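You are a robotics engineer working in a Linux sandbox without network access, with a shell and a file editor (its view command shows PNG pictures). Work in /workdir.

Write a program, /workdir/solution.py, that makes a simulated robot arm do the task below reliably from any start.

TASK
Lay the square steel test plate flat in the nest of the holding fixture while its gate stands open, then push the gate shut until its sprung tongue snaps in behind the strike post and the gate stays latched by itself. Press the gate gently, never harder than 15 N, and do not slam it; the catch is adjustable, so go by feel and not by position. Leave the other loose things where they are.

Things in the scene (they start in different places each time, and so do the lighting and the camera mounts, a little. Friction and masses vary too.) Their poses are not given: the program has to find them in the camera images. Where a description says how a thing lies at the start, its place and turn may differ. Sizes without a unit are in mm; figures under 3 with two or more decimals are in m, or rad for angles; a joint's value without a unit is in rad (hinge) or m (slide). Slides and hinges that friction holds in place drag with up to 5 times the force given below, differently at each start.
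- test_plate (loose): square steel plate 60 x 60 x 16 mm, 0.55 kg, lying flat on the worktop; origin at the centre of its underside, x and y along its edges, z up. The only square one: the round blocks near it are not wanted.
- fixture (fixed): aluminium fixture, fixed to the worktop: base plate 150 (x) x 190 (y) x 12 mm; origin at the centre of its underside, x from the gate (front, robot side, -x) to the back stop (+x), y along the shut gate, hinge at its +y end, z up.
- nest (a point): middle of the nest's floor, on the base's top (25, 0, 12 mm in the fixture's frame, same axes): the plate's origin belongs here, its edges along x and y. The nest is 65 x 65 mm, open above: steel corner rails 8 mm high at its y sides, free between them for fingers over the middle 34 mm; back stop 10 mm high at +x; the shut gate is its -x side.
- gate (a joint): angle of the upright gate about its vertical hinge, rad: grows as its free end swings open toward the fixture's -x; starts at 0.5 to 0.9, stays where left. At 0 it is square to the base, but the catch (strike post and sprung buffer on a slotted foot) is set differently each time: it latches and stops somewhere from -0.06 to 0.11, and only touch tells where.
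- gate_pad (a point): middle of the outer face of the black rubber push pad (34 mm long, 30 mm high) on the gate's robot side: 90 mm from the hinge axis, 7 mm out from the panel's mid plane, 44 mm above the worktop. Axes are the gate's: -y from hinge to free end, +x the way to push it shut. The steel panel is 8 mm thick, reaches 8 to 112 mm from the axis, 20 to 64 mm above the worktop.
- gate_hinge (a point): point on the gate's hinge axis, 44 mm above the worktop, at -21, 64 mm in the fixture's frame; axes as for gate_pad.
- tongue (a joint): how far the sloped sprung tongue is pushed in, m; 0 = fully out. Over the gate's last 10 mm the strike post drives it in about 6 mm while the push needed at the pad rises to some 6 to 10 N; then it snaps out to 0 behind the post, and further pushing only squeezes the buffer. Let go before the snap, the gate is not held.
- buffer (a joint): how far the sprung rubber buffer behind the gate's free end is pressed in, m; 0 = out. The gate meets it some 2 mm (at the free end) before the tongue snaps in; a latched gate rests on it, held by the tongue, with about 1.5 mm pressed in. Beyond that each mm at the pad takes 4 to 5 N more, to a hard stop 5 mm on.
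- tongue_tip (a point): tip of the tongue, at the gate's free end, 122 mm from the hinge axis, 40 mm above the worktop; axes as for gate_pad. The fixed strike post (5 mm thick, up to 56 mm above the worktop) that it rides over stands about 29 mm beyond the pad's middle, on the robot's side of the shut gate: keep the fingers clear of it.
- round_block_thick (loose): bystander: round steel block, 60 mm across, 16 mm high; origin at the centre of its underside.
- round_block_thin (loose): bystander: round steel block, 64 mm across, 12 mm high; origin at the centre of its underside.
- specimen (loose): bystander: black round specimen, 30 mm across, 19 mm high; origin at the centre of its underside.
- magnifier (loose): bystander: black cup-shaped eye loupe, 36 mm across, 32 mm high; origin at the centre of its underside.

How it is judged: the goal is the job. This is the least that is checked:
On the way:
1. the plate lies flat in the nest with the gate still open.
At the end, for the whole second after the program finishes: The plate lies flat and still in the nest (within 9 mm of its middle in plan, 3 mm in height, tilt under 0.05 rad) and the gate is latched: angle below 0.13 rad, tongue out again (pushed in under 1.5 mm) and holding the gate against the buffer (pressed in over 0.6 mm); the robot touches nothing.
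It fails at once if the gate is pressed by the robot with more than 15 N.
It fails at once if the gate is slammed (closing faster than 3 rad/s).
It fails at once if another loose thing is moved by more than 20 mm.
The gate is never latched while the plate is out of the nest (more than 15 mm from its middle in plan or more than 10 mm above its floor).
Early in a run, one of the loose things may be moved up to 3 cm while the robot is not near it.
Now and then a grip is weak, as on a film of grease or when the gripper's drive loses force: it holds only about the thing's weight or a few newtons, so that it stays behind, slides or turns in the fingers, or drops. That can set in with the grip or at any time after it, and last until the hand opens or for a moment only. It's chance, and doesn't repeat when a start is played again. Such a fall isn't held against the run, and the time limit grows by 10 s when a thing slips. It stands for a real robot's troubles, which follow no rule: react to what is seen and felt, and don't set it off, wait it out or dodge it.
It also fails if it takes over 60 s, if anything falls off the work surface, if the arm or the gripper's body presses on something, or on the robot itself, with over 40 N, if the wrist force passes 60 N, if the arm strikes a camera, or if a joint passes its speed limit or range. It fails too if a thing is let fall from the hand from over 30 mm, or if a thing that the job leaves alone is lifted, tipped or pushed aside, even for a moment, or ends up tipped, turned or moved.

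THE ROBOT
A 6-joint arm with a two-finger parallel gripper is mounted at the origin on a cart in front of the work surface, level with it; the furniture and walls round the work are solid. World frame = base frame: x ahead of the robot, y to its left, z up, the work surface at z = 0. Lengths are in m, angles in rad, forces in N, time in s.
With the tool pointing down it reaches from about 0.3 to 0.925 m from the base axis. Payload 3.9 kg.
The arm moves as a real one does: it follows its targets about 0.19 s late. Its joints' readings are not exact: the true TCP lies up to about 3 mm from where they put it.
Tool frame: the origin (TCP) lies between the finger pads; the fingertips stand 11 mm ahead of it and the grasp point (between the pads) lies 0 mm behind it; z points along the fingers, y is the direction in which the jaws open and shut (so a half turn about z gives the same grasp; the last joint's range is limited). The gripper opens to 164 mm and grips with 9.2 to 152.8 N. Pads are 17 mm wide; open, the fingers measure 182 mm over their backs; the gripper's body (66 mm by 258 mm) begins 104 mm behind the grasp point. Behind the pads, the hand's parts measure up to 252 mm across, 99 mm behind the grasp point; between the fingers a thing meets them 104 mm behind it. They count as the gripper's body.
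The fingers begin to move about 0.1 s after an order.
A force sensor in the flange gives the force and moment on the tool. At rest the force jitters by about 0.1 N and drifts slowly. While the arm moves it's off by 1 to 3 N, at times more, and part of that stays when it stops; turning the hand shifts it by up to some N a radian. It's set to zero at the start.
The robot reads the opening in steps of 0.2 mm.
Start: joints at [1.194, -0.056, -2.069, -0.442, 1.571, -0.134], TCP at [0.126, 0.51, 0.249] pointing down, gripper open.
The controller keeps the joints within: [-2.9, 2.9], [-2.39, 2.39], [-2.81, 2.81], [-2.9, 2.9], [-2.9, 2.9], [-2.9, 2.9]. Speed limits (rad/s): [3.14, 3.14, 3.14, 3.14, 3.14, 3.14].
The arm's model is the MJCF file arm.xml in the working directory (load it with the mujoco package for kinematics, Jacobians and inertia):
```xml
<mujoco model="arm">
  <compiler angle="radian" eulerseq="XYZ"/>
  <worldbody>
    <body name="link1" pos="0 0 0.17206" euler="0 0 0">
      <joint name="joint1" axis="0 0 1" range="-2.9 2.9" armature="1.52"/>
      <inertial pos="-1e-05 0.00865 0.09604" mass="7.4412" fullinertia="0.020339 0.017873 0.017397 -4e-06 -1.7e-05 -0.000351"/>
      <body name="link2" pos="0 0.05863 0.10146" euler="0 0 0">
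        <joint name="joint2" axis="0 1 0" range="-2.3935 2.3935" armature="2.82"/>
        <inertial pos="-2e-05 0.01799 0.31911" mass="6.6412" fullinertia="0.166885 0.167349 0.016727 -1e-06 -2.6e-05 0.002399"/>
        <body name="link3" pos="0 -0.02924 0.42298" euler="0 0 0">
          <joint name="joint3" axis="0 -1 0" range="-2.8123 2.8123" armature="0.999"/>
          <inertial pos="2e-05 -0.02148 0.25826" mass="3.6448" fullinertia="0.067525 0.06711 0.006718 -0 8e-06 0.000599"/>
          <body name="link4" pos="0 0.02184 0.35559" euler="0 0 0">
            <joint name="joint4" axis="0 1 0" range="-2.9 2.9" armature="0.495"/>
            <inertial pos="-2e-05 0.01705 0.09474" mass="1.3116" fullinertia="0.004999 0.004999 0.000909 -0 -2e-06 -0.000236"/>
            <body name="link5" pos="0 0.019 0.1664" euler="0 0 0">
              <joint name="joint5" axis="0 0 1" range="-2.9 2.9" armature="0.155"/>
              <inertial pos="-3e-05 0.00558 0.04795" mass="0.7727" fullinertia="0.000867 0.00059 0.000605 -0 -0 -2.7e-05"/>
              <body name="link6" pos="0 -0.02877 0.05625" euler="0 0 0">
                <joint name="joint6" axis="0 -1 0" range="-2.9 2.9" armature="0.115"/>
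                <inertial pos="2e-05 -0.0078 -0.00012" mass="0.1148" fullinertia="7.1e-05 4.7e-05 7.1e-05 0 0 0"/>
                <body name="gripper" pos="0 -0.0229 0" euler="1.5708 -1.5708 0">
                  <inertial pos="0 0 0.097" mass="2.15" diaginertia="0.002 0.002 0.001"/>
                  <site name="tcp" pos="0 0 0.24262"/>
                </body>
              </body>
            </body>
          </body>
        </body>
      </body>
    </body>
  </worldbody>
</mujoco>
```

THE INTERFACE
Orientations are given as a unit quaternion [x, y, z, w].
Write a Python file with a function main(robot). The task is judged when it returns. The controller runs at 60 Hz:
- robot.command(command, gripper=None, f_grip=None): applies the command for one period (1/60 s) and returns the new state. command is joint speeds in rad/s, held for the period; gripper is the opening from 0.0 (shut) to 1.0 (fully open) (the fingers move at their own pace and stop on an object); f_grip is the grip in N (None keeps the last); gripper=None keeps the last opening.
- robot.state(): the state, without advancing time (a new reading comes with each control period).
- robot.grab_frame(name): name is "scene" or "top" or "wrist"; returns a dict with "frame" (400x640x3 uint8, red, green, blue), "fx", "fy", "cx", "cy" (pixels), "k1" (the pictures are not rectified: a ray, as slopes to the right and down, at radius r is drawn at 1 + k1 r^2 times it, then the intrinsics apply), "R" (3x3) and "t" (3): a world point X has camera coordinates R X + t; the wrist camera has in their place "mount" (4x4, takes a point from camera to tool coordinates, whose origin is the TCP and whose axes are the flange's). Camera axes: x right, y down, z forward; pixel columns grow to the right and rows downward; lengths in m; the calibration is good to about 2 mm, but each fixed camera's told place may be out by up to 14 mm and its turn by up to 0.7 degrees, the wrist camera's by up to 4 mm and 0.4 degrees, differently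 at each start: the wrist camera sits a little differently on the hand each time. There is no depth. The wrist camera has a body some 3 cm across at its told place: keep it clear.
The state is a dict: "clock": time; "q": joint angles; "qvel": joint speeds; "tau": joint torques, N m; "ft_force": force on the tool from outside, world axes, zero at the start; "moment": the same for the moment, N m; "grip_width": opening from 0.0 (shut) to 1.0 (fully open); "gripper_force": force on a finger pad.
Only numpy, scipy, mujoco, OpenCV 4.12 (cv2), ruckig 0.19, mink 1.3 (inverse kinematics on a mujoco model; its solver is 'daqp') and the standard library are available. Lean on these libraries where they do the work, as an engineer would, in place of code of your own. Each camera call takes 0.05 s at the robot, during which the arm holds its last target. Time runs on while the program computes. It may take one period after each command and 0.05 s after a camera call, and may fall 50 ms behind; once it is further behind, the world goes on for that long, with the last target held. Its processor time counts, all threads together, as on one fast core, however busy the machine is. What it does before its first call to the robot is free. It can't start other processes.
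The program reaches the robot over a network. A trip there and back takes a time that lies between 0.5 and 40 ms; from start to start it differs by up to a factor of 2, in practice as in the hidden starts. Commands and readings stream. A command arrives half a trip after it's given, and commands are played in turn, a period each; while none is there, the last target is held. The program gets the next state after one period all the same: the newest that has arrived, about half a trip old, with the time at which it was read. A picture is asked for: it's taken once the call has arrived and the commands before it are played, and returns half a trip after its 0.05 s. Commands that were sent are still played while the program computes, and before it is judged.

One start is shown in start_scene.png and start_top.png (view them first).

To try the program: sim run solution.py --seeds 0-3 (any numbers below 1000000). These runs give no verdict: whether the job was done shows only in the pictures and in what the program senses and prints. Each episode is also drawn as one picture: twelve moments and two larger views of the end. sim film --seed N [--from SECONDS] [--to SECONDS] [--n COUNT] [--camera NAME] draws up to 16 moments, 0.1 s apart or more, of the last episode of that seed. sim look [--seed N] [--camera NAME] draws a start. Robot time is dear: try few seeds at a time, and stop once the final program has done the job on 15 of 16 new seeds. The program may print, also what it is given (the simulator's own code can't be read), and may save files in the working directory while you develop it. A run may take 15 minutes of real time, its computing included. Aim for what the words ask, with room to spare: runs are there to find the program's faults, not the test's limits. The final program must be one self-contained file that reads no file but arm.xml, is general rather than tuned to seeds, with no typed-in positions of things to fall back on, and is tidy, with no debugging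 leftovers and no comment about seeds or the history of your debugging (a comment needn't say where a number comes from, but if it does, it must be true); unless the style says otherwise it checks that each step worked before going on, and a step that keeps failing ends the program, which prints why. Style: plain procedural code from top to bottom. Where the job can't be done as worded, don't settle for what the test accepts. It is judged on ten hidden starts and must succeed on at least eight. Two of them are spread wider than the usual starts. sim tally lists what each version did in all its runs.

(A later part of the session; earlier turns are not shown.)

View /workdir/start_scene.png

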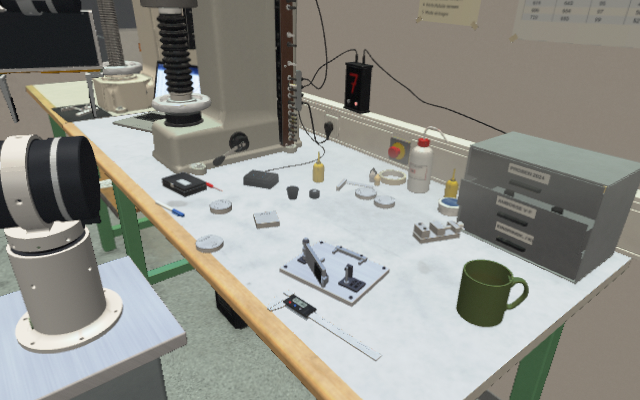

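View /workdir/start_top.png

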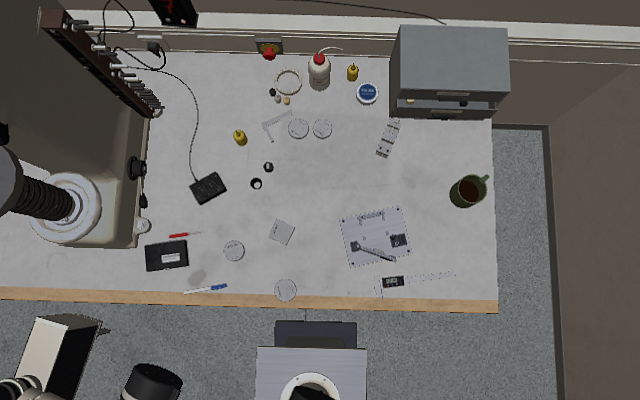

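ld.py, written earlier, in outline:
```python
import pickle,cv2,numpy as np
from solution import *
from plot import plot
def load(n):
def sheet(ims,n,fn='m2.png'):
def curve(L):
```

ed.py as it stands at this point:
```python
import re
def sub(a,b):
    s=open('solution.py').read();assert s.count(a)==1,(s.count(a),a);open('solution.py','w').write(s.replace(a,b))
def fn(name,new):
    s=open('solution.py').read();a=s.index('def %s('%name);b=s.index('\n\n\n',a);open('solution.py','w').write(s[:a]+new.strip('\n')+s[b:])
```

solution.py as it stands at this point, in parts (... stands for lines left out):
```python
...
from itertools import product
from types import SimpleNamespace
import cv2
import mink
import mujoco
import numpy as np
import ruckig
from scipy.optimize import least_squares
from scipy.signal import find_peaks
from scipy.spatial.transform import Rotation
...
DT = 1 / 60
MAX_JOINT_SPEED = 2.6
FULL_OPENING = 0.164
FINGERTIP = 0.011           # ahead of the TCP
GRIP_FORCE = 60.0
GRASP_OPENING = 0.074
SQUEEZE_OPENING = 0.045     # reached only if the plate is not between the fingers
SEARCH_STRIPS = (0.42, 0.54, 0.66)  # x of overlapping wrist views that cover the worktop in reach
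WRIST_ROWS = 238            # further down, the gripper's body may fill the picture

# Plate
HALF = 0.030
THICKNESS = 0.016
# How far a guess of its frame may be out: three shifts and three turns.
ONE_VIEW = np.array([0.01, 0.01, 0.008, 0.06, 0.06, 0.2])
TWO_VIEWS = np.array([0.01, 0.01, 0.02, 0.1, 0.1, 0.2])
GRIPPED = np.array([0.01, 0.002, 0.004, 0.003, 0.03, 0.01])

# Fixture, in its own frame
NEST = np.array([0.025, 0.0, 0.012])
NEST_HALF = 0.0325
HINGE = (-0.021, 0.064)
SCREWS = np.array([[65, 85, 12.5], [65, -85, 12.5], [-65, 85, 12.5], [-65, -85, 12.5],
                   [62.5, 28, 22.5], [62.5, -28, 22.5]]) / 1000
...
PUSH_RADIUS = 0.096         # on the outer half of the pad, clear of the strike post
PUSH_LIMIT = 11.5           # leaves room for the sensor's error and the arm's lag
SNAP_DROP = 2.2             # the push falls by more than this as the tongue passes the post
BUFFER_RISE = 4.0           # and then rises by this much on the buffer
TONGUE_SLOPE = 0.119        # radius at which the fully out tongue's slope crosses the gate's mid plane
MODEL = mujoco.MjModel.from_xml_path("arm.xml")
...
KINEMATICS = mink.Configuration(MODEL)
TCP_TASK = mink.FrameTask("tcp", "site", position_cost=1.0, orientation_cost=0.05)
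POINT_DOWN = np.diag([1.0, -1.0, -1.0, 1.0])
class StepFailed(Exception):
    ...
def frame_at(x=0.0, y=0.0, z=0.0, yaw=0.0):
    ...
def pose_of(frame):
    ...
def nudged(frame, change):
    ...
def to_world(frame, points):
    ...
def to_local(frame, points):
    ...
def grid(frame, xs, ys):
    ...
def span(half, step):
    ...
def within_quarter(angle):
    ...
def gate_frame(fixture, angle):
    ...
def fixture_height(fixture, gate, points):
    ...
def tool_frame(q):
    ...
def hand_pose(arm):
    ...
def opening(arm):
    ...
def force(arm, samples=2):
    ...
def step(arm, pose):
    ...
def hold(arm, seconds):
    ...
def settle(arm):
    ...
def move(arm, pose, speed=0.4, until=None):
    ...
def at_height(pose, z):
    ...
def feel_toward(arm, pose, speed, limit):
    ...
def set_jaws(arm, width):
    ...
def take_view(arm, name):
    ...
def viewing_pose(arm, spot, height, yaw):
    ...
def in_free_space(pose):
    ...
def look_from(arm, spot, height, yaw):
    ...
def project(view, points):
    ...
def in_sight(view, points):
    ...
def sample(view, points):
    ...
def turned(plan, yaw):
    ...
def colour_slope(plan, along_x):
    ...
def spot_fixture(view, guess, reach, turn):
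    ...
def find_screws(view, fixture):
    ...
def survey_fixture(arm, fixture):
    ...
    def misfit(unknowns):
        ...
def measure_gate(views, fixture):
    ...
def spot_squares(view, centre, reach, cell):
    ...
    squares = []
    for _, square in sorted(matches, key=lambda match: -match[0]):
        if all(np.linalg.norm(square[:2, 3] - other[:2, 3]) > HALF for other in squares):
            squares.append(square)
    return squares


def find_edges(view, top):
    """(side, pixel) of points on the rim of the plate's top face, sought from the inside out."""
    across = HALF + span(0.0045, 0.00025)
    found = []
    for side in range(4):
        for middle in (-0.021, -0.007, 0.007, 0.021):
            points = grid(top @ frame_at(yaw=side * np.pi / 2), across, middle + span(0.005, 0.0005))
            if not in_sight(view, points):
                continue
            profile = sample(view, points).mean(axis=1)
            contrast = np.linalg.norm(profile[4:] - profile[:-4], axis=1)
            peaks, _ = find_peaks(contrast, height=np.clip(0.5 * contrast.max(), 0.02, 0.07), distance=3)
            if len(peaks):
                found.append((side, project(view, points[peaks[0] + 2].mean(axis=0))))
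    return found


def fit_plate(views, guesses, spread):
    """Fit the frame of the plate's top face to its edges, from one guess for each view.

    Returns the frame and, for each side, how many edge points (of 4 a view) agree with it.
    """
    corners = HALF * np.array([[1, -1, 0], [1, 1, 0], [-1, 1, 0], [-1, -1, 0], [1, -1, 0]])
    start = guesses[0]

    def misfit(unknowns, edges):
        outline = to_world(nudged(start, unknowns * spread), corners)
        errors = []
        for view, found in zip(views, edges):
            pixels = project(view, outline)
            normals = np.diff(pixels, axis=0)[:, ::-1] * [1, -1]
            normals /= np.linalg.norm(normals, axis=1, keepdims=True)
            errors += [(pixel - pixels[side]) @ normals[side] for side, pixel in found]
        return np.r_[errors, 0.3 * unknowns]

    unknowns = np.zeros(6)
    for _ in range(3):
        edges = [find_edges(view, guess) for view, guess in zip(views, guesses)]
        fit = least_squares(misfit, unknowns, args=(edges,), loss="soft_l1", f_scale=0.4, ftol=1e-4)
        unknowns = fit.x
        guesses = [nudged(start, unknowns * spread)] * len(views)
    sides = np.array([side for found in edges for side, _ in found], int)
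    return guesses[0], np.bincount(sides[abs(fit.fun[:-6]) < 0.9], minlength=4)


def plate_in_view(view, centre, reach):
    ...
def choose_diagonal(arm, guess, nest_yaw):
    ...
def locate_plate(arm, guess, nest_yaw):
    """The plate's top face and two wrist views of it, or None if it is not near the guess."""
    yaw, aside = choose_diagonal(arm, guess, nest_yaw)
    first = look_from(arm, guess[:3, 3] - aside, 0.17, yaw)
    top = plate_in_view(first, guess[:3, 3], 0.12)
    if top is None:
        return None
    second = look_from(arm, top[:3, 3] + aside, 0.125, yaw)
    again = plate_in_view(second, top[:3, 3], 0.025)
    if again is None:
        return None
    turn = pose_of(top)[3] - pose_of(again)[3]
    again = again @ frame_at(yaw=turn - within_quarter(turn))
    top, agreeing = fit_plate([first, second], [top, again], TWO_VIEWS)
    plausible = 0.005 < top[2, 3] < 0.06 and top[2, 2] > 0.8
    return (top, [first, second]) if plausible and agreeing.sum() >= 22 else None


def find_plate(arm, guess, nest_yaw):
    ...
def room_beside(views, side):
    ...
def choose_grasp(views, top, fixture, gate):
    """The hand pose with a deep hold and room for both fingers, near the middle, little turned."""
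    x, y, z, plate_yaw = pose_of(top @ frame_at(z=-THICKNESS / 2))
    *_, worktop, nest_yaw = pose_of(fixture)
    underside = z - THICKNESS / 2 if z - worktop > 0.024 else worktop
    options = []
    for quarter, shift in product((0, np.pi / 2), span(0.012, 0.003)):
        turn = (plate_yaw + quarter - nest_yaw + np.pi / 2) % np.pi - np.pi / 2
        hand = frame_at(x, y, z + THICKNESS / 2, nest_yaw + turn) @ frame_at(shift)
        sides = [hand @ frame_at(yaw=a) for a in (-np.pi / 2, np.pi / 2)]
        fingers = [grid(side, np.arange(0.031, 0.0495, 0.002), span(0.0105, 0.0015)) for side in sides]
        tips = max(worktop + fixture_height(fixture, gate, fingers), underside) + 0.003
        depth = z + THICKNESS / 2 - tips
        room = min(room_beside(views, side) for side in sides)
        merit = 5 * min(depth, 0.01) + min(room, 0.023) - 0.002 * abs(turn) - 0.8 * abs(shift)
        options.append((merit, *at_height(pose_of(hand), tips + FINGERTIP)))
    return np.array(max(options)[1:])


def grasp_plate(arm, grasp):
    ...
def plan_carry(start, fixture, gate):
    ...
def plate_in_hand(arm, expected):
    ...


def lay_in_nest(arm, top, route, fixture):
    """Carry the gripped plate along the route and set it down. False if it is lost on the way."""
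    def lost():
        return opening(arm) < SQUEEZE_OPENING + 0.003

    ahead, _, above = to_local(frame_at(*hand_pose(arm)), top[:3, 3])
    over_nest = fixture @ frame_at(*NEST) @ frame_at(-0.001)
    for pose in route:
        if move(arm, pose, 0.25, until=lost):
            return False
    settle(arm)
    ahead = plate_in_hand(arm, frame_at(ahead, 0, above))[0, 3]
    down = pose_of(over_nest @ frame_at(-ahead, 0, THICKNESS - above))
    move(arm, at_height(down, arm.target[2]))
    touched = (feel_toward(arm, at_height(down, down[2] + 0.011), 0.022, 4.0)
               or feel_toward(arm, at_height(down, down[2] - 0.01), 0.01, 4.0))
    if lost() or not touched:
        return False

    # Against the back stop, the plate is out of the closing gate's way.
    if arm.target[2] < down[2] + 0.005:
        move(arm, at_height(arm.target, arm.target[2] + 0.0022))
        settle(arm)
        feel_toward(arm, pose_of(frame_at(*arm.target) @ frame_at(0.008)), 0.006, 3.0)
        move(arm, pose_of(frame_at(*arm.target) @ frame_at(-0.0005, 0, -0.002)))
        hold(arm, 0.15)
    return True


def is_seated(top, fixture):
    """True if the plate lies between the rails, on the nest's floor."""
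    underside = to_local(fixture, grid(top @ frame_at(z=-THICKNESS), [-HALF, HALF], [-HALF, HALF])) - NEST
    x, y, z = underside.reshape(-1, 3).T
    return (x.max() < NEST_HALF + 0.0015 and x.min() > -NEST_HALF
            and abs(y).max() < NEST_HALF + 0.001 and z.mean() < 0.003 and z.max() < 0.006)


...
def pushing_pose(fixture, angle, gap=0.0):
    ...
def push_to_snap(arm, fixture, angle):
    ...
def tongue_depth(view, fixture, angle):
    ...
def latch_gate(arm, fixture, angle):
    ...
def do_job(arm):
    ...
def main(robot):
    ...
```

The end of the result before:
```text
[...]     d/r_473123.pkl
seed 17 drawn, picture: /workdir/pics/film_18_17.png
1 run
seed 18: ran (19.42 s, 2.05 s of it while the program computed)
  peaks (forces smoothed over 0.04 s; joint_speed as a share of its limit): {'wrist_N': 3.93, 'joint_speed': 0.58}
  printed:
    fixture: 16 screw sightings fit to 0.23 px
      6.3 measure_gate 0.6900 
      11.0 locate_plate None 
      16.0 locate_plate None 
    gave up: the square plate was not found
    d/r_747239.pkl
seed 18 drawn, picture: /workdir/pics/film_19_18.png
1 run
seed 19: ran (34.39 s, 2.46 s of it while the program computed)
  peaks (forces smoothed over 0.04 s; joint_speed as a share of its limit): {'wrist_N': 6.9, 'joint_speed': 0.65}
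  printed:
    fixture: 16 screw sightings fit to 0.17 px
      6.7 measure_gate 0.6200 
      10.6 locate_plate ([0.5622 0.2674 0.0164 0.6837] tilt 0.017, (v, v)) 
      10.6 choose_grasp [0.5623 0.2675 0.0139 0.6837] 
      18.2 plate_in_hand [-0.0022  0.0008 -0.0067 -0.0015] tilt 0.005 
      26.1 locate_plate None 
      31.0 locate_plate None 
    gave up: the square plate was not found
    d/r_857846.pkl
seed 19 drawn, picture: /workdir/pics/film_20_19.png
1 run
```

```bash
cd /workdir; mkdir -p keep; cp d/r_473123.pkl d/r_747239.pkl d/r_857846.pkl keep/; cat >> ld.py <<'E'
def annotated(L,first=4):
    out=[];V=L['views']
    for i,v in enumerate(V):
        if i<first: continue
        im=v.frame[:265].copy();t1=V[i+1].time if i+1<len(V) else 999;y=12
        for c in L['calls']:
            if c[0]=='fit_plate' and v.time<=c[1]<t1:
                cv2.polylines(im,[np.round(project(v,to_world(c[3][0],.03*np.array([[1,1,0],[1,-1,0],[-1,-1,0],[-1,1,0]])))).astype('i')],True,(255,0,0))
                cv2.putText(im,'%d %.1f %s %s'%(i,v.time,pose_of(c[3][0]).round(3),c[3][1]),(2,y),0,.4,(0,0,255));y+=13
        out.append(im)
    return out
E
python - <<'E'
from ld import *
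sheet(annotated(load(473123),9)+annotated(load(747239))+annotated(load(857846),6),3)
L=load(473123);t=L['t'];k=t>30
plot([('F',t[k],L['F'][k]),('w',t[k],np.c_[L['w'][k],L['g'][k]]),('z',t[k],L['X'][k,2].clip(0,.07)*1000)])
E
```

View /workdir/m2.png

View /workdir/m.png

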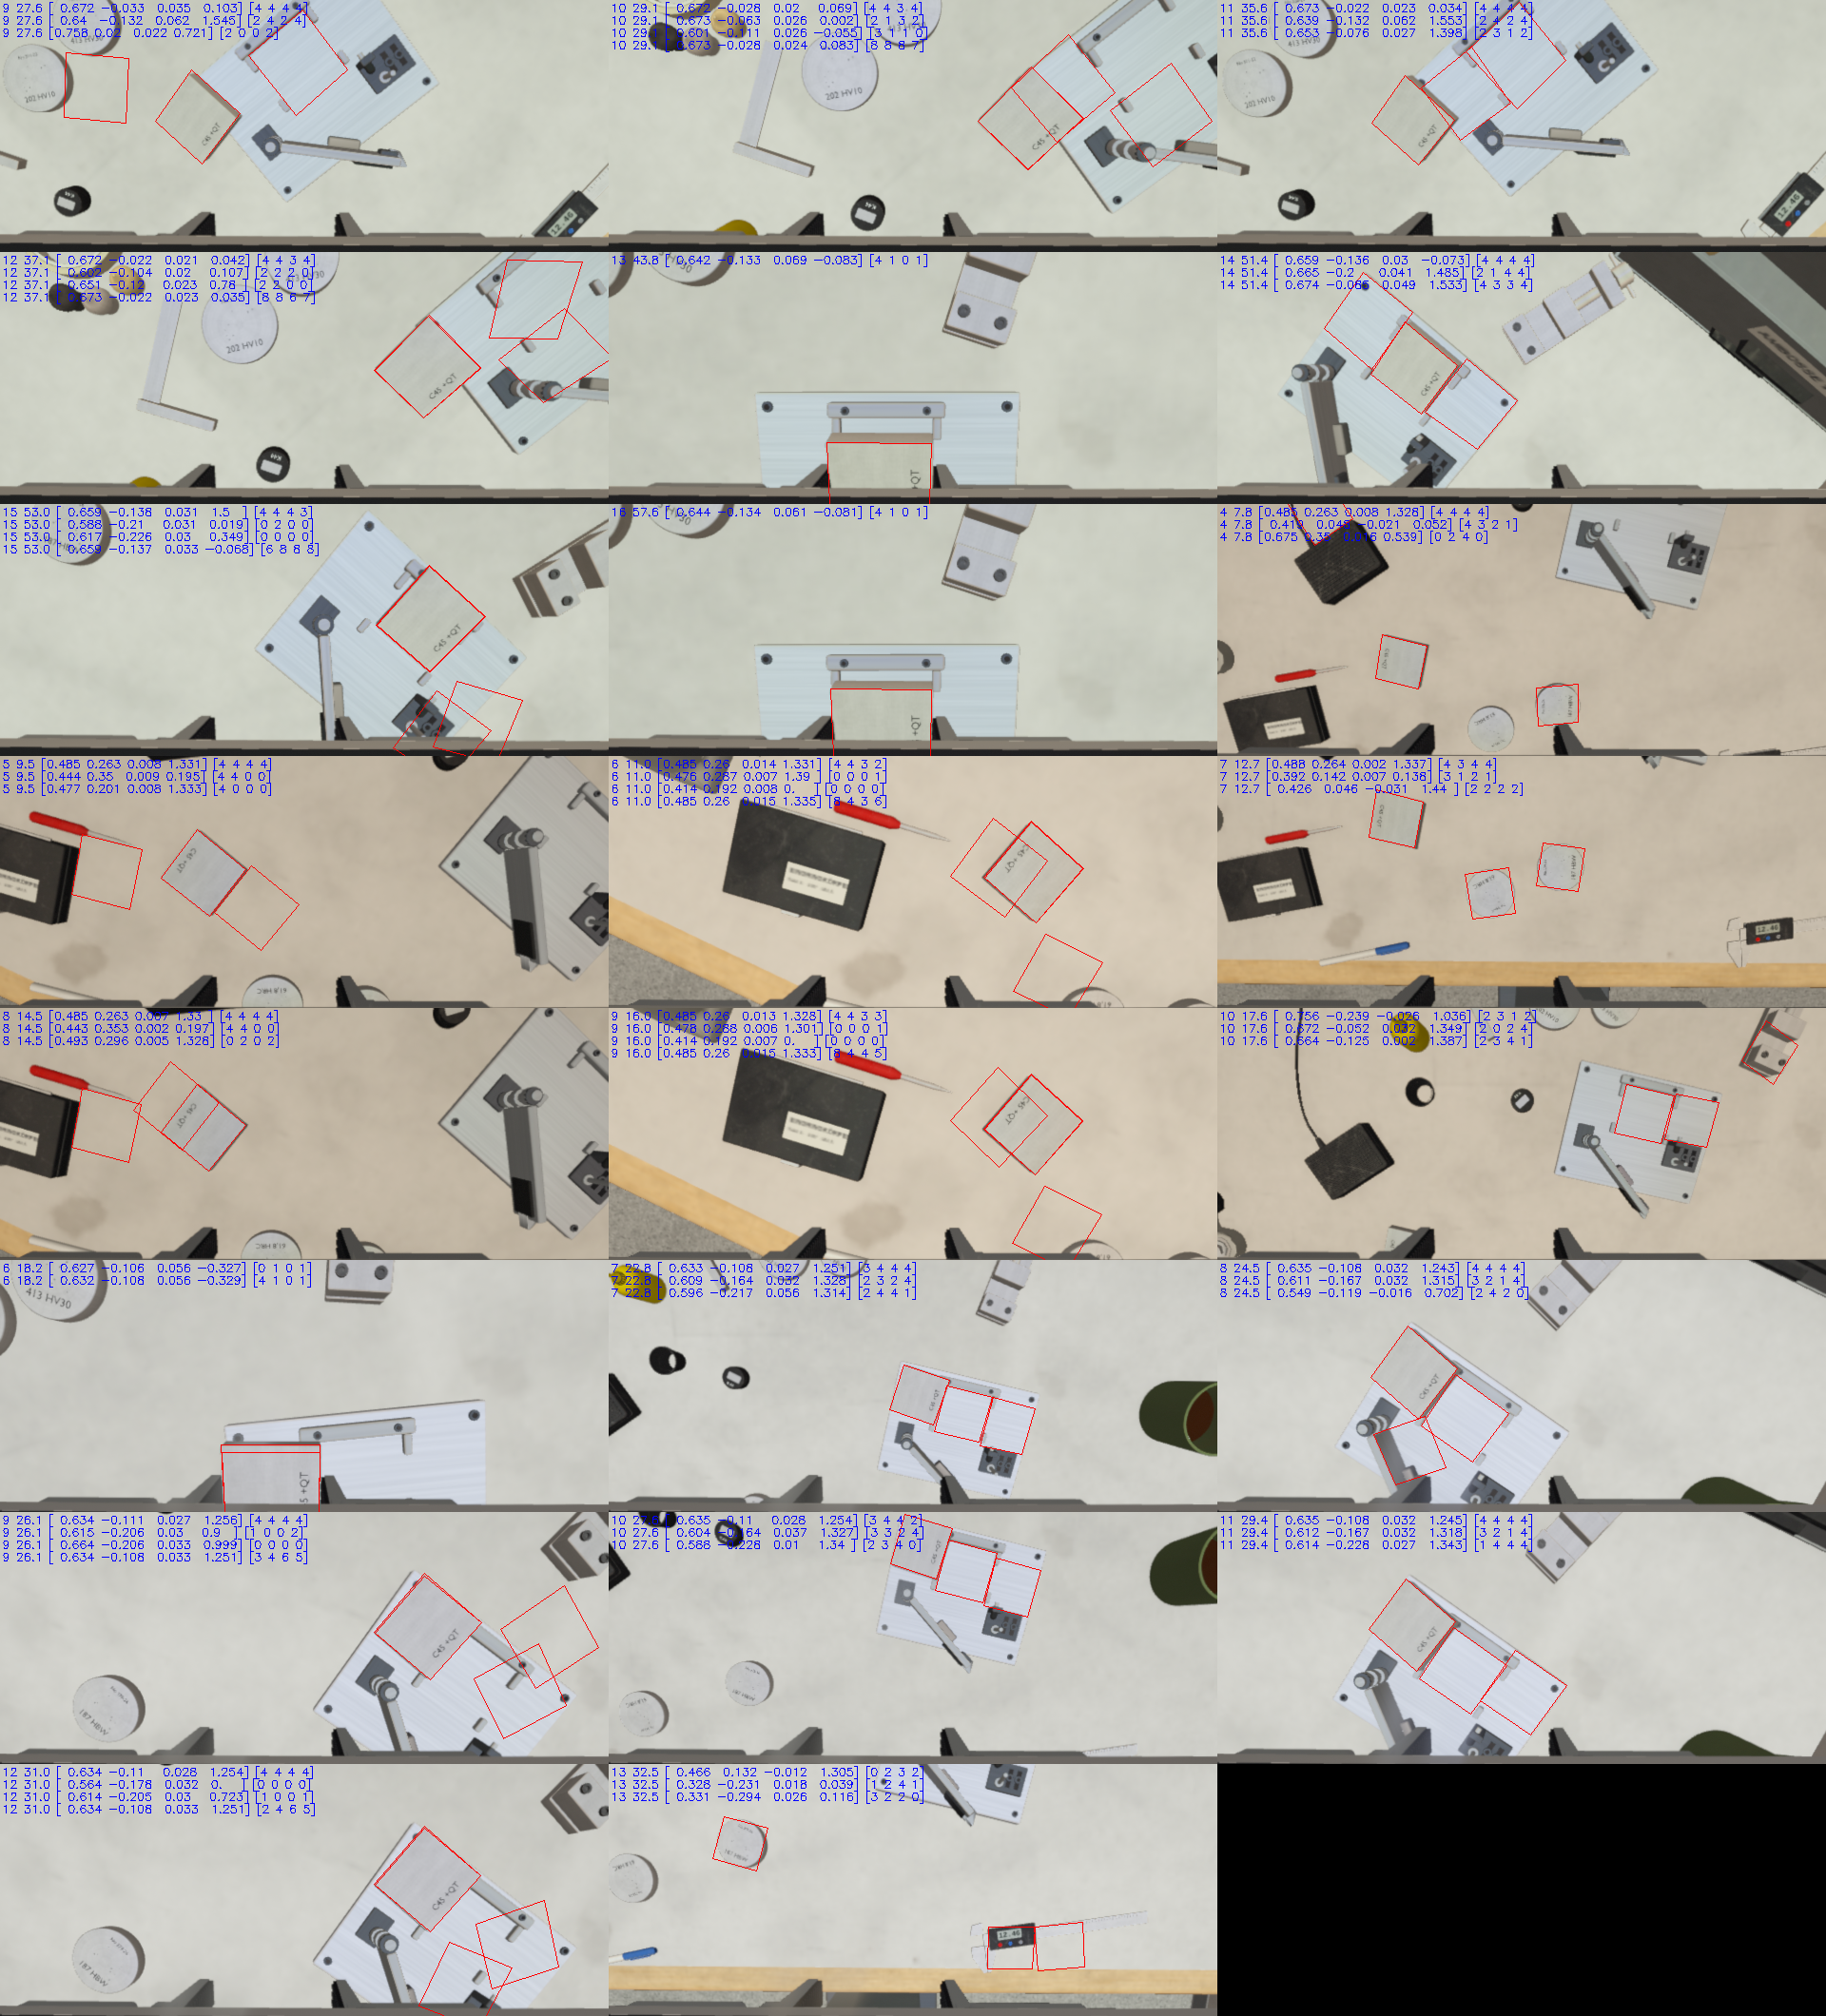

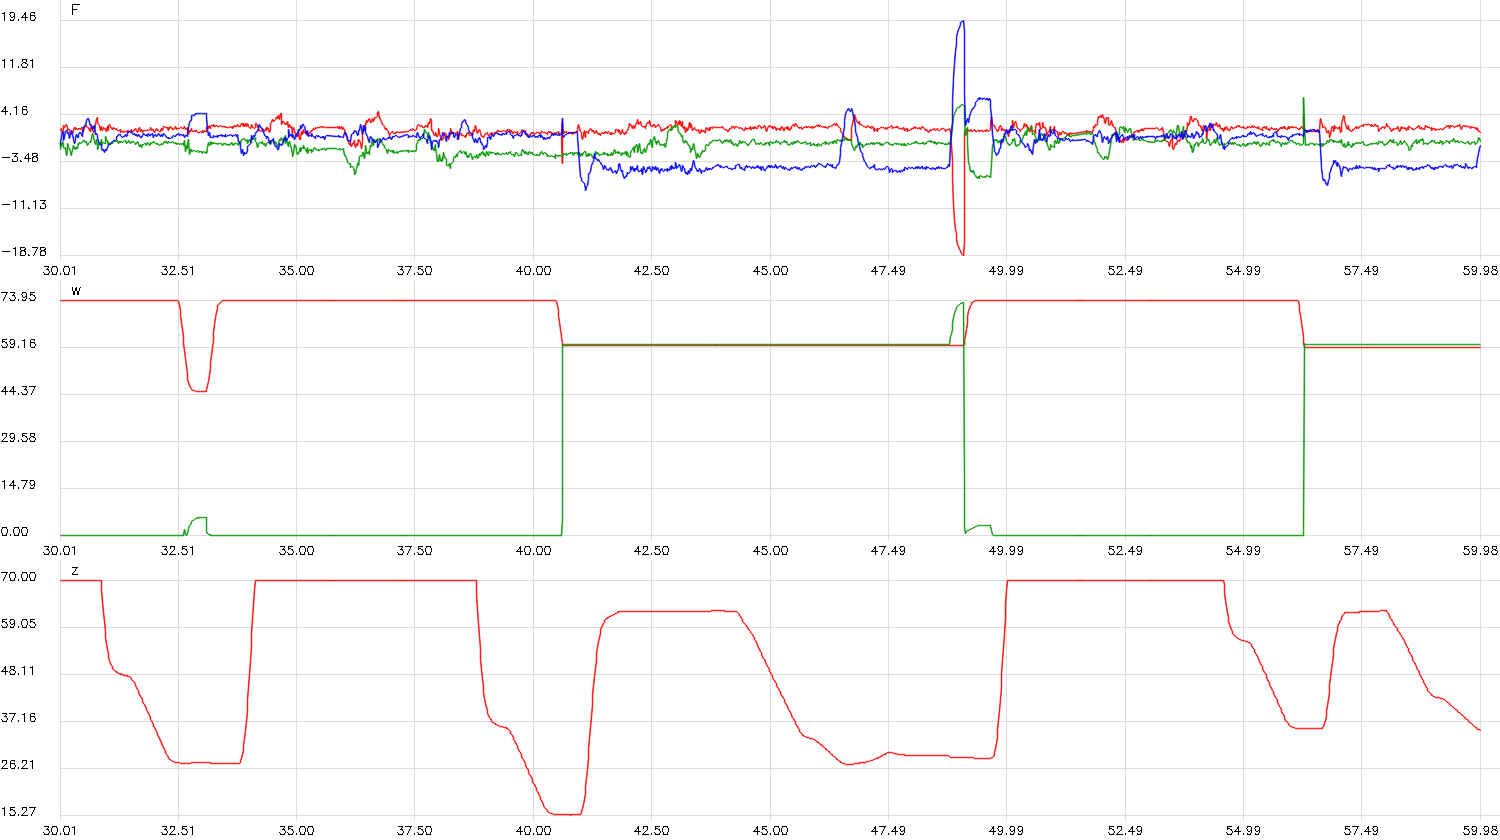

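```bash
cd /workdir; python - <<'E'
from ld import *
ps=[]
for n,vi in ((747239,(5,6)),(857846,(8,9))):
    L=load(n);top=[c[3][0] for c in L['calls'] if c[0]=='fit_plate' and c[1]==L['views'][vi[1]].time][-1]
    for i in vi:
        v=L['views'][i];Y=[];f=[]
        for side in range(4):
            S=top@frame_at(yaw=side*np.pi/2);p=sample(v,grid(S,HALF+span(.006,.00025),.007+span(.005,.0005))).mean(1);Y.append(p-p[4].mean());c=to_local(S,v.camera[:3,3]);f.append(round((c[0]-HALF)/c[2]*16,1))
        Y=np.vstack(Y);ps.append((str(np.array(f)),np.arange(len(Y))*.25,np.c_[Y,Y@[.3,.59,.11]]))
plot(ps,H=330)
E
```

View /workdir/m.png

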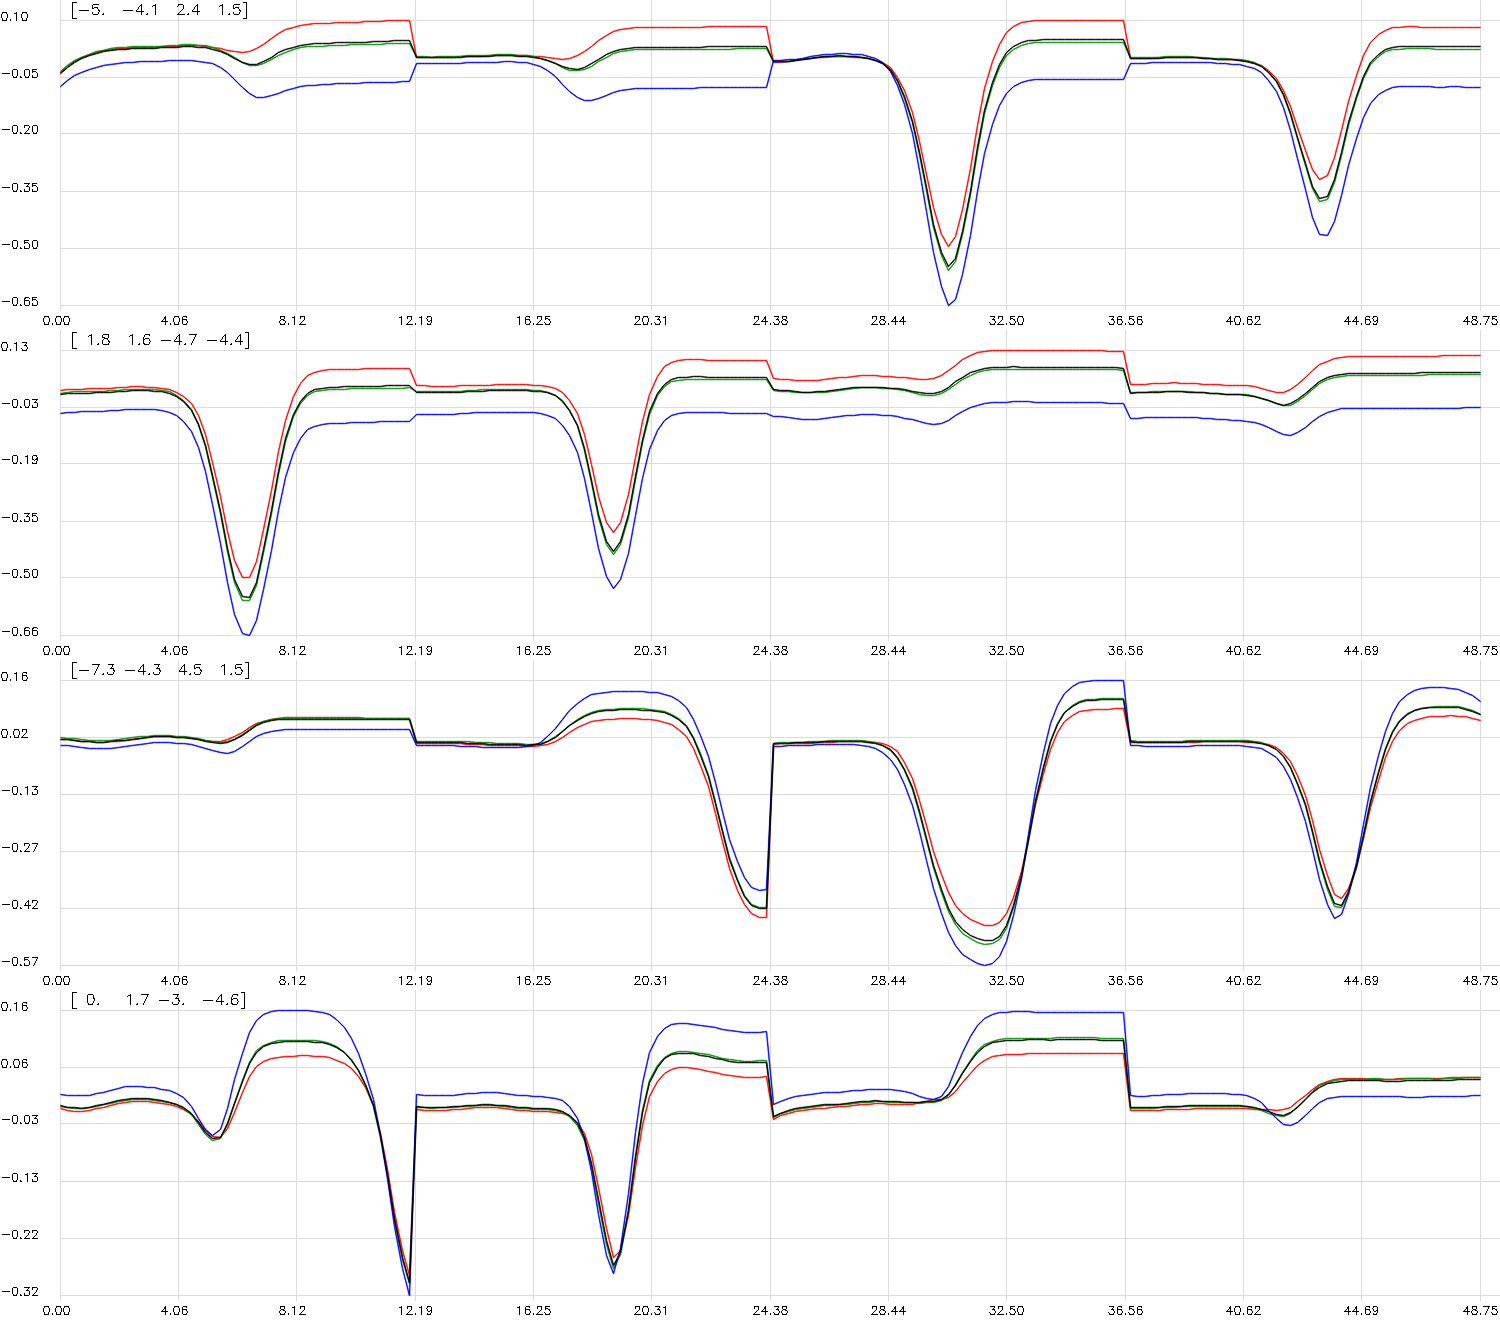

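```bash
cd /workdir; cat > ev.py <<'E'
from ld import *
import glob
for n in sorted(glob.glob('d/r_*.pkl')):
    L=load(n);V=L['views'];Z=[round(v.tool[2,3],3) if hasattr(v,'tool') else 0 for v in V];s=n[4:10]
    for i in range(4,len(V)-1):
        if abs(Z[i]-.171)<.003 and .105<Z[i+1]<.13:
            g=[c[3][0] for c in L['calls'] if c[0]=='fit_plate' and c[1]==V[i+1].time][-1]
            a=plate_in_view(V[i],np.r_[g[:2,3],.016 if i==4 else .022],.12);b=None if a is None else plate_in_view(V[i+1],a[:3,3],.025)
            if b is None: s+=' | NONE';continue
            turn=pose_of(a)[3]-pose_of(b)[3];top,ag=fit_plate(V[i:i+2],[a,b@frame_at(yaw=turn-within_quarter(turn))],TWO_VIEWS)
            s+=' | %s t%.3f n%d m%d %s'%((to_local(L['fix'],top[:3,3])*1000).round(1),np.arccos(top[2,2]),ag.sum(),ag.min(),'S' if is_seated(top,L['fix']) else '')
    fp=[max(fit_plate([v],[q],ONE_VIEW)[1].sum() for q in spot_squares(v,to_world(L['fix'],[.03,0,.022]),.09,.0015)[:3]) for v in V[(2 if Z[1]>.24 else 1):][:3]]
    print(s,'empty',np.array(fp))
E
python ev.py; python - <<'E'
from ed import *
sub('THICKNESS = 0.016\n','THICKNESS = 0.016\nCHAMFER = 0.0007            # looks dark, so the top face seems this much smaller all round\n')
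sub('corners = HALF * np','corners = (HALF - CHAMFER) * np')
fn('find_edges','''
def find_edges(view, top):
    """(side, pixel) of points on the rim of the plate's top face, sought from the inside out.

    Where the camera faces a side of the plate, that side must show dark beyond the rim.
    """
    across = HALF - CHAMFER + span(0.0045, 0.00025)
    found = []
    for side, middle in product(range(4), (-0.021, -0.007, 0.007, 0.021)):
        outward = top @ frame_at(yaw=side * np.pi / 2)
        points = grid(outward, across, middle + span(0.005, 0.0005))
        if not in_sight(view, points):
            continue
        profile = sample(view, points).mean(axis=1)
        darkening = profile[:-4] - profile[4:]
        out, _, up = to_local(outward, view.camera[:3, 3])
        if out - HALF > 0.07 * up:
            peaks, _ = find_peaks(darkening.mean(axis=1), height=0.05)
        else:
            peaks, _ = find_peaks(np.linalg.norm(darkening, axis=1), height=0.025, distance=3)
        if len(peaks):
            found.append((side, project(view, points[peaks[0] + 2].mean(axis=0))))
    return found
''')
sub('< 0.9], minlength','< 1.1], minlength')
E
echo; python ev.py
```

```text
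473123 | [-212.1  154.1   13.7] t0.061 n31 m7  | [ 42.2 109.2  23.2] t0.270 n30 m6  | [ 42.  114.6  21.9] t0.243 n29 m6  | [36.7 -0.9 32.5] t0.184 n30 m6  empty [11 12 11]
561695 | [-166.4  253.8   16.7] t0.020 n32 m8  | [27.3 -1.1 26.3] t0.060 n31 m7 S empty [11 11 11]
595057 empty [ 9 10 13]
619410 | [-153.1   13.5   16.6] t0.015 n32 m8  | [27.4 -0.5 27.2] t0.037 n31 m7 S empty [13 12 12]
687559 | [-256.  392.   13.] t0.042 n28 m4  | [27.3 -0.3 26.1] t0.058 n31 m7 S empty [11 11 11]
734190 | [ 13.9 210.1  16.1] t0.008 n32 m8  | [24.7 -0.5 26.3] t0.030 n32 m8 S empty [11 11 10]
740116 | [-161.3   38.2   15.4] t0.018 n31 m7  | [27.4 -0.7 27.3] t0.023 n30 m6 S empty [11 12 12]
741905 | [-188.5  221.7   14.8] t0.011 n32 m8  | [27.4 -0.6 27.4] t0.022 n30 m6 S empty [11 12 11]
747239 | [-225.2  268.6   14.7] t0.038 n23 m4  | [-225.2  268.5   14.6] t0.035 n21 m4  empty [11 10 12]
753113 | [-177.4  272.9   15.7] t0.011 n28 m4  | [27.5 -0.3 25.4] t0.046 n26 m4 S empty [13 12 12]
756201 empty [11 11 13]
797763 | [-12.9 236.9  14.1] t0.034 n27 m5  | [27.2 -0.2 26.4] t0.039 n29 m7 S empty [11 12 10]
828419 | [-31.7 325.8  16.4] t0.029 n31 m7  | [27.5 -0.6 26.5] t0.043 n29 m6 S empty [11 12 11]
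850429 | [-81.4 438.9  15.1] t0.050 n26 m5  | [27.3 -0.7 26.2] t0.052 n32 m8 S empty [11 12 12]
857846 | [-116.8  411.2   16.5] t0.014 n24 m4  | [38.  61.2 32.7] t0.145 n17 m2  | [37.9 61.3 32.5] t0.158 n17 m2  empty [11 10 12]

473123 | [-211.7  154.1   14.3] t0.033 n29 m5  | [ 42.5 109.1  23.1] t0.215 n31 m7  | [ 42.1 114.6  21.9] t0.192 n30 m7  | [36.5 -0.8 32. ] t0.149 n26 m5  empty [11 11 12]
561695 | [-166.5  254.    18.2] t0.014 n30 m6  | [27.4 -1.  26.1] t0.010 n28 m6 S empty [11 11 10]
595057 empty [11 13 11]
619410 | [-153.1   13.7   17.8] t0.028 n28 m4  | [27.2 -0.3 28.2] t0.021 n28 m4 S empty [10  9 10]
687559 | [-256.1  392.1   13.5] t0.046 n32 m8  | [27.1 -0.2 26.7] t0.010 n32 m8 S empty [10 12 12]
734190 | [ 14.  210.3  17.8] t0.018 n28 m5  | [24.5 -0.4 27.6] t0.006 n29 m5 S empty [11 11 11]
740116 | [-161.    38.7   16.8] t0.053 n30 m7  | [27.2 -0.5 27.7] t0.016 n25 m4 S empty [ 9  9 11]
741905 | [-188.5  221.8   16.7] t0.015 n23 m4  | [27.2 -0.5 28.2] t0.012 n26 m3 S empty [11 11 11]
747239 | [-225.4  268.8   14.1] t0.026 n29 m5  | [-225.3  268.9   14. ] t0.017 n30 m6  empty [11 11 12]
753113 | [-177.4  273.3   15.2] t0.057 n32 m8  | [27.5 -0.2 25.6] t0.009 n31 m7 S empty [12 12 13]
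756201 empty [ 8  9 12]
797763 | [-12.9 237.   14.5] t0.039 n27 m6  | [26.9  0.  26.7] t0.021 n26 m4 S empty [11 11 11]
828419 | [-31.9 326.   17.6] t0.020 n28 m4  | [27.2 -0.4 27.8] t0.021 n24 m4 S empty [10 11 10]
850429 | [-81.6 438.7  14.1] t0.050 n32 m8  | [27.1 -0.5 27.1] t0.008 n26 m4 S empty [10 11 11]
857846 | [-116.8  411.1   14.8] t0.014 n19 m3  | [37.8 60.9 33.2] t0.160 n25 m5  | [37.8 61.  33.1] t0.153 n25 m5  empty [10 11 12]
```

```bash
cd /workdir; python - <<'E'
from ed import *
sub('''            found.append((side, project(view, points[peaks[0] + 2].mean(axis=0))))
''','''            rim = points[peaks[0] + 2].mean(axis=0)
            if darkening[peaks[0]].mean() < 0:  # a step to brighter lies outside the chamfer
                rim -= 1.5 * CHAMFER * outward[:3, 0]
            found.append((side, project(view, rim)))
''')
sub('< 1.1], minlength','< 1.3], minlength')
E
python ev.py; python - <<'E'
from ld import *
for n,i in((473123,9),(473123,11),(857846,8),(857846,11)):
    L=load(n);V=L['views'][i:i+2]
    for y in (0,-.065):
        g=L['fix']@frame_at(.026 if y==0 else .04,y,.028);f=[fit_plate([v],[g],ONE_VIEW) for v in V];t,a=fit_plate(V,[x[0] for x in f],TWO_VIEWS);print(n,y,f[0][1],f[1][1],a,a.sum(),is_seated(t,L['fix']))
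E
```

```text
473123 | [-211.9  154.2   13.4] t0.023 n32 m8  | [ 42.2 109.3  20.9] t0.240 n32 m8  | [ 41.9 114.6  20.4] t0.218 n32 m8  | [36.5 -0.9 30.6] t0.175 n29 m6  empty [ 9 11 12]
561695 | [-166.5  253.9   14.8] t0.007 n32 m8  | [27.5 -1.1 25.6] t0.013 n32 m8 S empty [11 11 10]
595057 empty [12 12 12]
619410 | [-153.1   13.5   14.7] t0.013 n32 m8  | [27.4 -0.5 26.9] t0.028 n32 m8 S empty [10 10 10]
687559 | [-256.1  392.1   13.5] t0.046 n32 m8  | [27.4 -0.2 25.3] t0.016 n32 m8 S empty [10 11 13]
734190 | [ 13.9 210.1  14.3] t0.015 n32 m8  | [24.9 -0.6 25.9] t0.016 n32 m8 S empty [11 11 11]
740116 | [-161.4   38.5   13.4] t0.045 n32 m8  | [27.3 -0.6 25.3] t0.014 n30 m6 S empty [ 9  9 11]
741905 | [-188.5  221.8   13.2] t0.015 n32 m8  | [27.4 -0.5 25.9] t0.024 n30 m6 S empty [11 11 11]
747239 | [-225.4  268.9   13.8] t0.011 n32 m8  | [-225.4  268.9   14.2] t0.021 n32 m8  empty [11 11 12]
753113 | [-177.5  273.    13.6] t0.013 n32 m8  | [27.6 -0.3 25.2] t0.014 n32 m8 S empty [12 12 13]
756201 empty [ 9 10 13]
797763 | [-13.  236.9  12.6] t0.024 n32 m8  | [27.1 -0.2 25. ] t0.015 n30 m6 S empty [11 10 11]
828419 | [-31.7 325.8  14.3] t0.007 n32 m8  | [27.5 -0.4 26. ] t0.022 n31 m7 S empty [10 11 11]
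850429 | [-81.5 438.7  13.6] t0.045 n32 m8  | [27.4 -0.7 25.7] t0.009 n31 m7 S empty [10 11 11]
857846 | [-116.7  411.3   14. ] t0.013 n25 m4  | [37.8 61.1 31.6] t0.144 n29 m6  | [37.8 61.1 31.7] t0.141 n27 m5  empty [10 11 12]
473123 0 [4 2 0 2] [3 2 0 1] [7 4 0 1] 12 True
473123 -0.065 [0 1 0 0] [0 0 0 0] [0 1 0 0] 1 False
473123 0 [4 2 0 2] [2 2 0 1] [6 4 0 1] 11 True
473123 -0.065 [0 0 0 0] [0 0 0 0] [0 0 0 0] 0 False
857846 0 [4 4 2 1] [4 1 3 2] [5 1 2 4] 12 True
857846 -0.065 [2 2 0 4] [2 2 1 0] [5 2 0 5] 12 False
857846 0 [4 4 2 1] [4 1 3 2] [4 2 2 4] 12 True
857846 -0.065 [4 1 0 4] [3 2 1 0] [6 2 0 5] 13 False
```

```bash
cd /workdir; python - <<'E'
from ed import *
sub('CHAMFER = 0.0007','CHAMFER = 0.0012');sub('1.5 * CHAMFER *','CHAMFER *')
sub('agreeing.sum() >= 22','agreeing.sum() >= 21')
sub('''        depth = z + THICKNESS / 2 - tips
''','''        pads = to_world(hand, [[0, -HALF, 0], [0, HALF, 0]])
        depth = hand[2, 3] - to_local(top, pads)[:, 2].max() - tips
''')
sub('''    ahead, _, above = to_local(frame_at(*hand_pose(arm)), top[:3, 3])
''','''    # The fingers centre and square the plate, but it keeps its pitch and its offset along them.
    before = np.linalg.inv(frame_at(*hand_pose(arm))) @ top
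    held = nudged(frame_at(), [before[0, 3], 0, before[2, 3], 0, np.arcsin(before[0, 2]), 0])
''')
sub('''    ahead = plate_in_hand(arm, frame_at(ahead, 0, above))[0, 3]
    down = pose_of(over_nest @ frame_at(-ahead, 0, THICKNESS - above))
''','''    ahead = to_world(plate_in_hand(arm, held), [0, 0, -THICKNESS])[0]
    down = pose_of(fixture @ frame_at(*NEST) @ frame_at(-ahead - 0.001, 0, THICKNESS - held[2, 3]))
''')
sub('''    over_nest = fixture @ frame_at(*NEST) @ frame_at(-0.001)
''','')
sub('''    # Against the back stop, the plate is out of the closing gate's way.
    if arm.target[2] < down[2] + 0.005:''','''    # If it came down level, slide it to the back stop, out of the closing gate's way.
    if arm.target[2] < down[2] + 0.003 and abs(held[0, 2]) < 0.1:''')
sub('frame_at(0.008)), 0.006, 3.0)','frame_at(0.004)), 0.006, 3.0)')
sub('x.min() > -NEST_HALF\n','x.min() > -NEST_HALF - 0.0015\n')
E
python ev.py | cut -c1-110
t(){ (cat solution.py wrap_tail.py inj.py; echo "OFF=$2;SKIP=$3") > dbg_inj.py; sim run dbg_inj.py --seeds $1; }
t 17 "(0.01,0.102,0,0.2)" "()"; t 18 "(0.005,0.02,0,0.25)" "(1,)";  t 19 "(0.012,0.06,0,-0.1)" "(2,)"
```

```text
473123 | [-212.   154.2   14.7] t0.024 n26 m4  | [ 42.3 109.   20.8] t0.207 n29 m6  | [ 42.  114.4  20.3] t0.1
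561695 | [-166.5  254.    15.7] t0.015 n28 m6  | [27.5 -0.9 26.9] t0.028 n20 m4 S empty [11 11 10]
595057 empty [13 13 13]
619410 | [-153.1   13.8   15.6] t0.036 n28 m4  | [27.5 -0.2 28.4] t0.045 n20 m4 S empty [10  9  9]
687559 | [-256.1  392.3   15.1] t0.051 n28 m5  | [27.4 -0.1 26.7] t0.028 n23 m4 S empty [10 11 13]
734190 | [ 14.  210.2  15.2] t0.027 n27 m4  | [24.9 -0.4 27. ] t0.024 n22 m4 S empty [10  9 10]
740116 | [-161.2   38.7   14.5] t0.061 n32 m8  | [27.2 -0.6 26.1] t0.026 n26 m4 S empty [ 9 10 11]
741905 | [-188.5  221.9   14.1] t0.021 n23 m4  | [27.3 -0.4 26.8] t0.040 n20 m3 S empty [ 9 11 11]
747239 | [-225.5  268.9   15. ] t0.026 n28 m4  | [-225.4  269.    14.9] t0.026 n26 m4  empty [10 11 12]
753113 | [-177.5  272.9   14.5] t0.021 n32 m8  | [27.5 -0.3 26.4] t0.024 n28 m6 S empty [12 12 13]
756201 empty [ 8  9 12]
797763 | [-12.8 237.   13.5] t0.036 n21 m4  | [27.1 -0.  25.8] t0.035 n23 m4 S empty [11 11 11]
828419 | [-31.9 325.9  15. ] t0.024 n28 m4  | [27.4 -0.2 27.3] t0.044 n19 m3 S empty [10 11 11]
850429 | [-81.3 438.8  14.9] t0.045 n32 m8  | [27.5 -0.5 26.5] t0.027 n23 m4 S empty [11 11 11]
857846 | [-116.8  411.1   13.2] t0.026 n17 m4  | [37.9 61.1 31.9] t0.123 n25 m4  | [38.  61.1 32. ] t0.112 n23
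seed 17: ran (38.57 s, 1.75 s of it while the program computed)
  peaks (forces smoothed over 0.04 s; joint_speed as a share of its limit): {'wrist_N': 7.27, 'joint_speed': 0.68}
  printed:
    fixture: 17 screw sightings fit to 0.20 px
      6.9 measure_gate 0.7900 
      8.7 locate_plate None 
      13.3 locate_plate ([0.4225 0.0363 0.0149 0.2729] tilt 0.030, (v, v)) 
      13.3 choose_grasp [0.4223 0.0362 0.0146 0.2729] 
    the plate slipped from the fingers
      21.6 locate_plate ([0.4217 0.036  0.0157 0.2666] tilt 0.023, (v, v)) 
      21.6 is_seated False [-0.2128  0.1541  0.0151  0.3401] tilt 0.023
      21.6 choose_grasp [0.4215 0.0359 0.0146 0.2666] 
      28.3 plate_in_hand [0.0009 0.     0.0031 0.0001] tilt 0.017 
      37.1 locate_plate ([ 0.6499 -0.136   0.0267  1.4923] tilt 0.029, (v, v)) 
      37.1 is_seated True [ 0.0274 -0.0006  0.0261  1.5659] tilt 0.029
    done: the plate lies in the nest and the gate is latched
    d/r_473123.pkl
seed 17 drawn, picture: /workdir/pics/film_21_17.png
1 run
seed 18: ran (39.48 s, 1.64 s of it while the program computed)
  peaks (forces smoothed over 0.04 s; joint_speed as a share of its limit): {'wrist_N': 7.52, 'joint_speed': 0.62}
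  printed:
    fixture: 16 screw sightings fit to 0.22 px
      6.3 measure_gate 0.6900 
      11.2 locate_plate ([0.4851 0.2609 0.0158 1.3306] tilt 0.019, (v, v)) 
      11.2 choose_grasp [ 0.4852  0.2608  0.0147 -0.2402] 
      17.7 plate_in_hand [ 0.0006  0.0001  0.0015 -0.0024] tilt 0.015 
      23.8 locate_plate ([ 0.6792 -0.0378  0.0345  0.0288] tilt 0.028, (v, v)) 
      23.8 is_seated False [0.0284 0.0189 0.0339 0.2454] tilt 0.028
      23.8 choose_grasp [ 0.6793 -0.038   0.0325  0.0288] 
      29.0 plate_in_hand [ 0.0011 -0.0002  0.0056 -0.0001] tilt 0.017 
      38.0 locate_plate ([ 0.6738 -0.0568  0.0263  1.3554] tilt 0.025, (v, v)) 
      38.0 is_seated True [ 0.0272 -0.0007  0.0256  1.572 ] tilt 0.025
    done: the plate lies in the nest and the gate is latched
    d/r_747239.pkl
seed 18 drawn, picture: /workdir/pics/film_22_18.png
1 run
seed 19: ran (24.39 s, 2.13 s of it while the program computed)
  peaks (forces smoothed over 0.04 s; joint_speed as a share of its limit): {'wrist_N': 2.95, 'joint_speed': 0.67}
  printed:
    fixture: 16 screw sightings fit to 0.17 px
      6.7 measure_gate 0.6200 
      10.6 locate_plate None 
      18.4 locate_plate None 
      22.9 locate_plate None 
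    gave up: the square plate was not found
    d/r_857846.pkl
seed 19 drawn, picture: /workdir/pics/film_23_19.png
1 run
```

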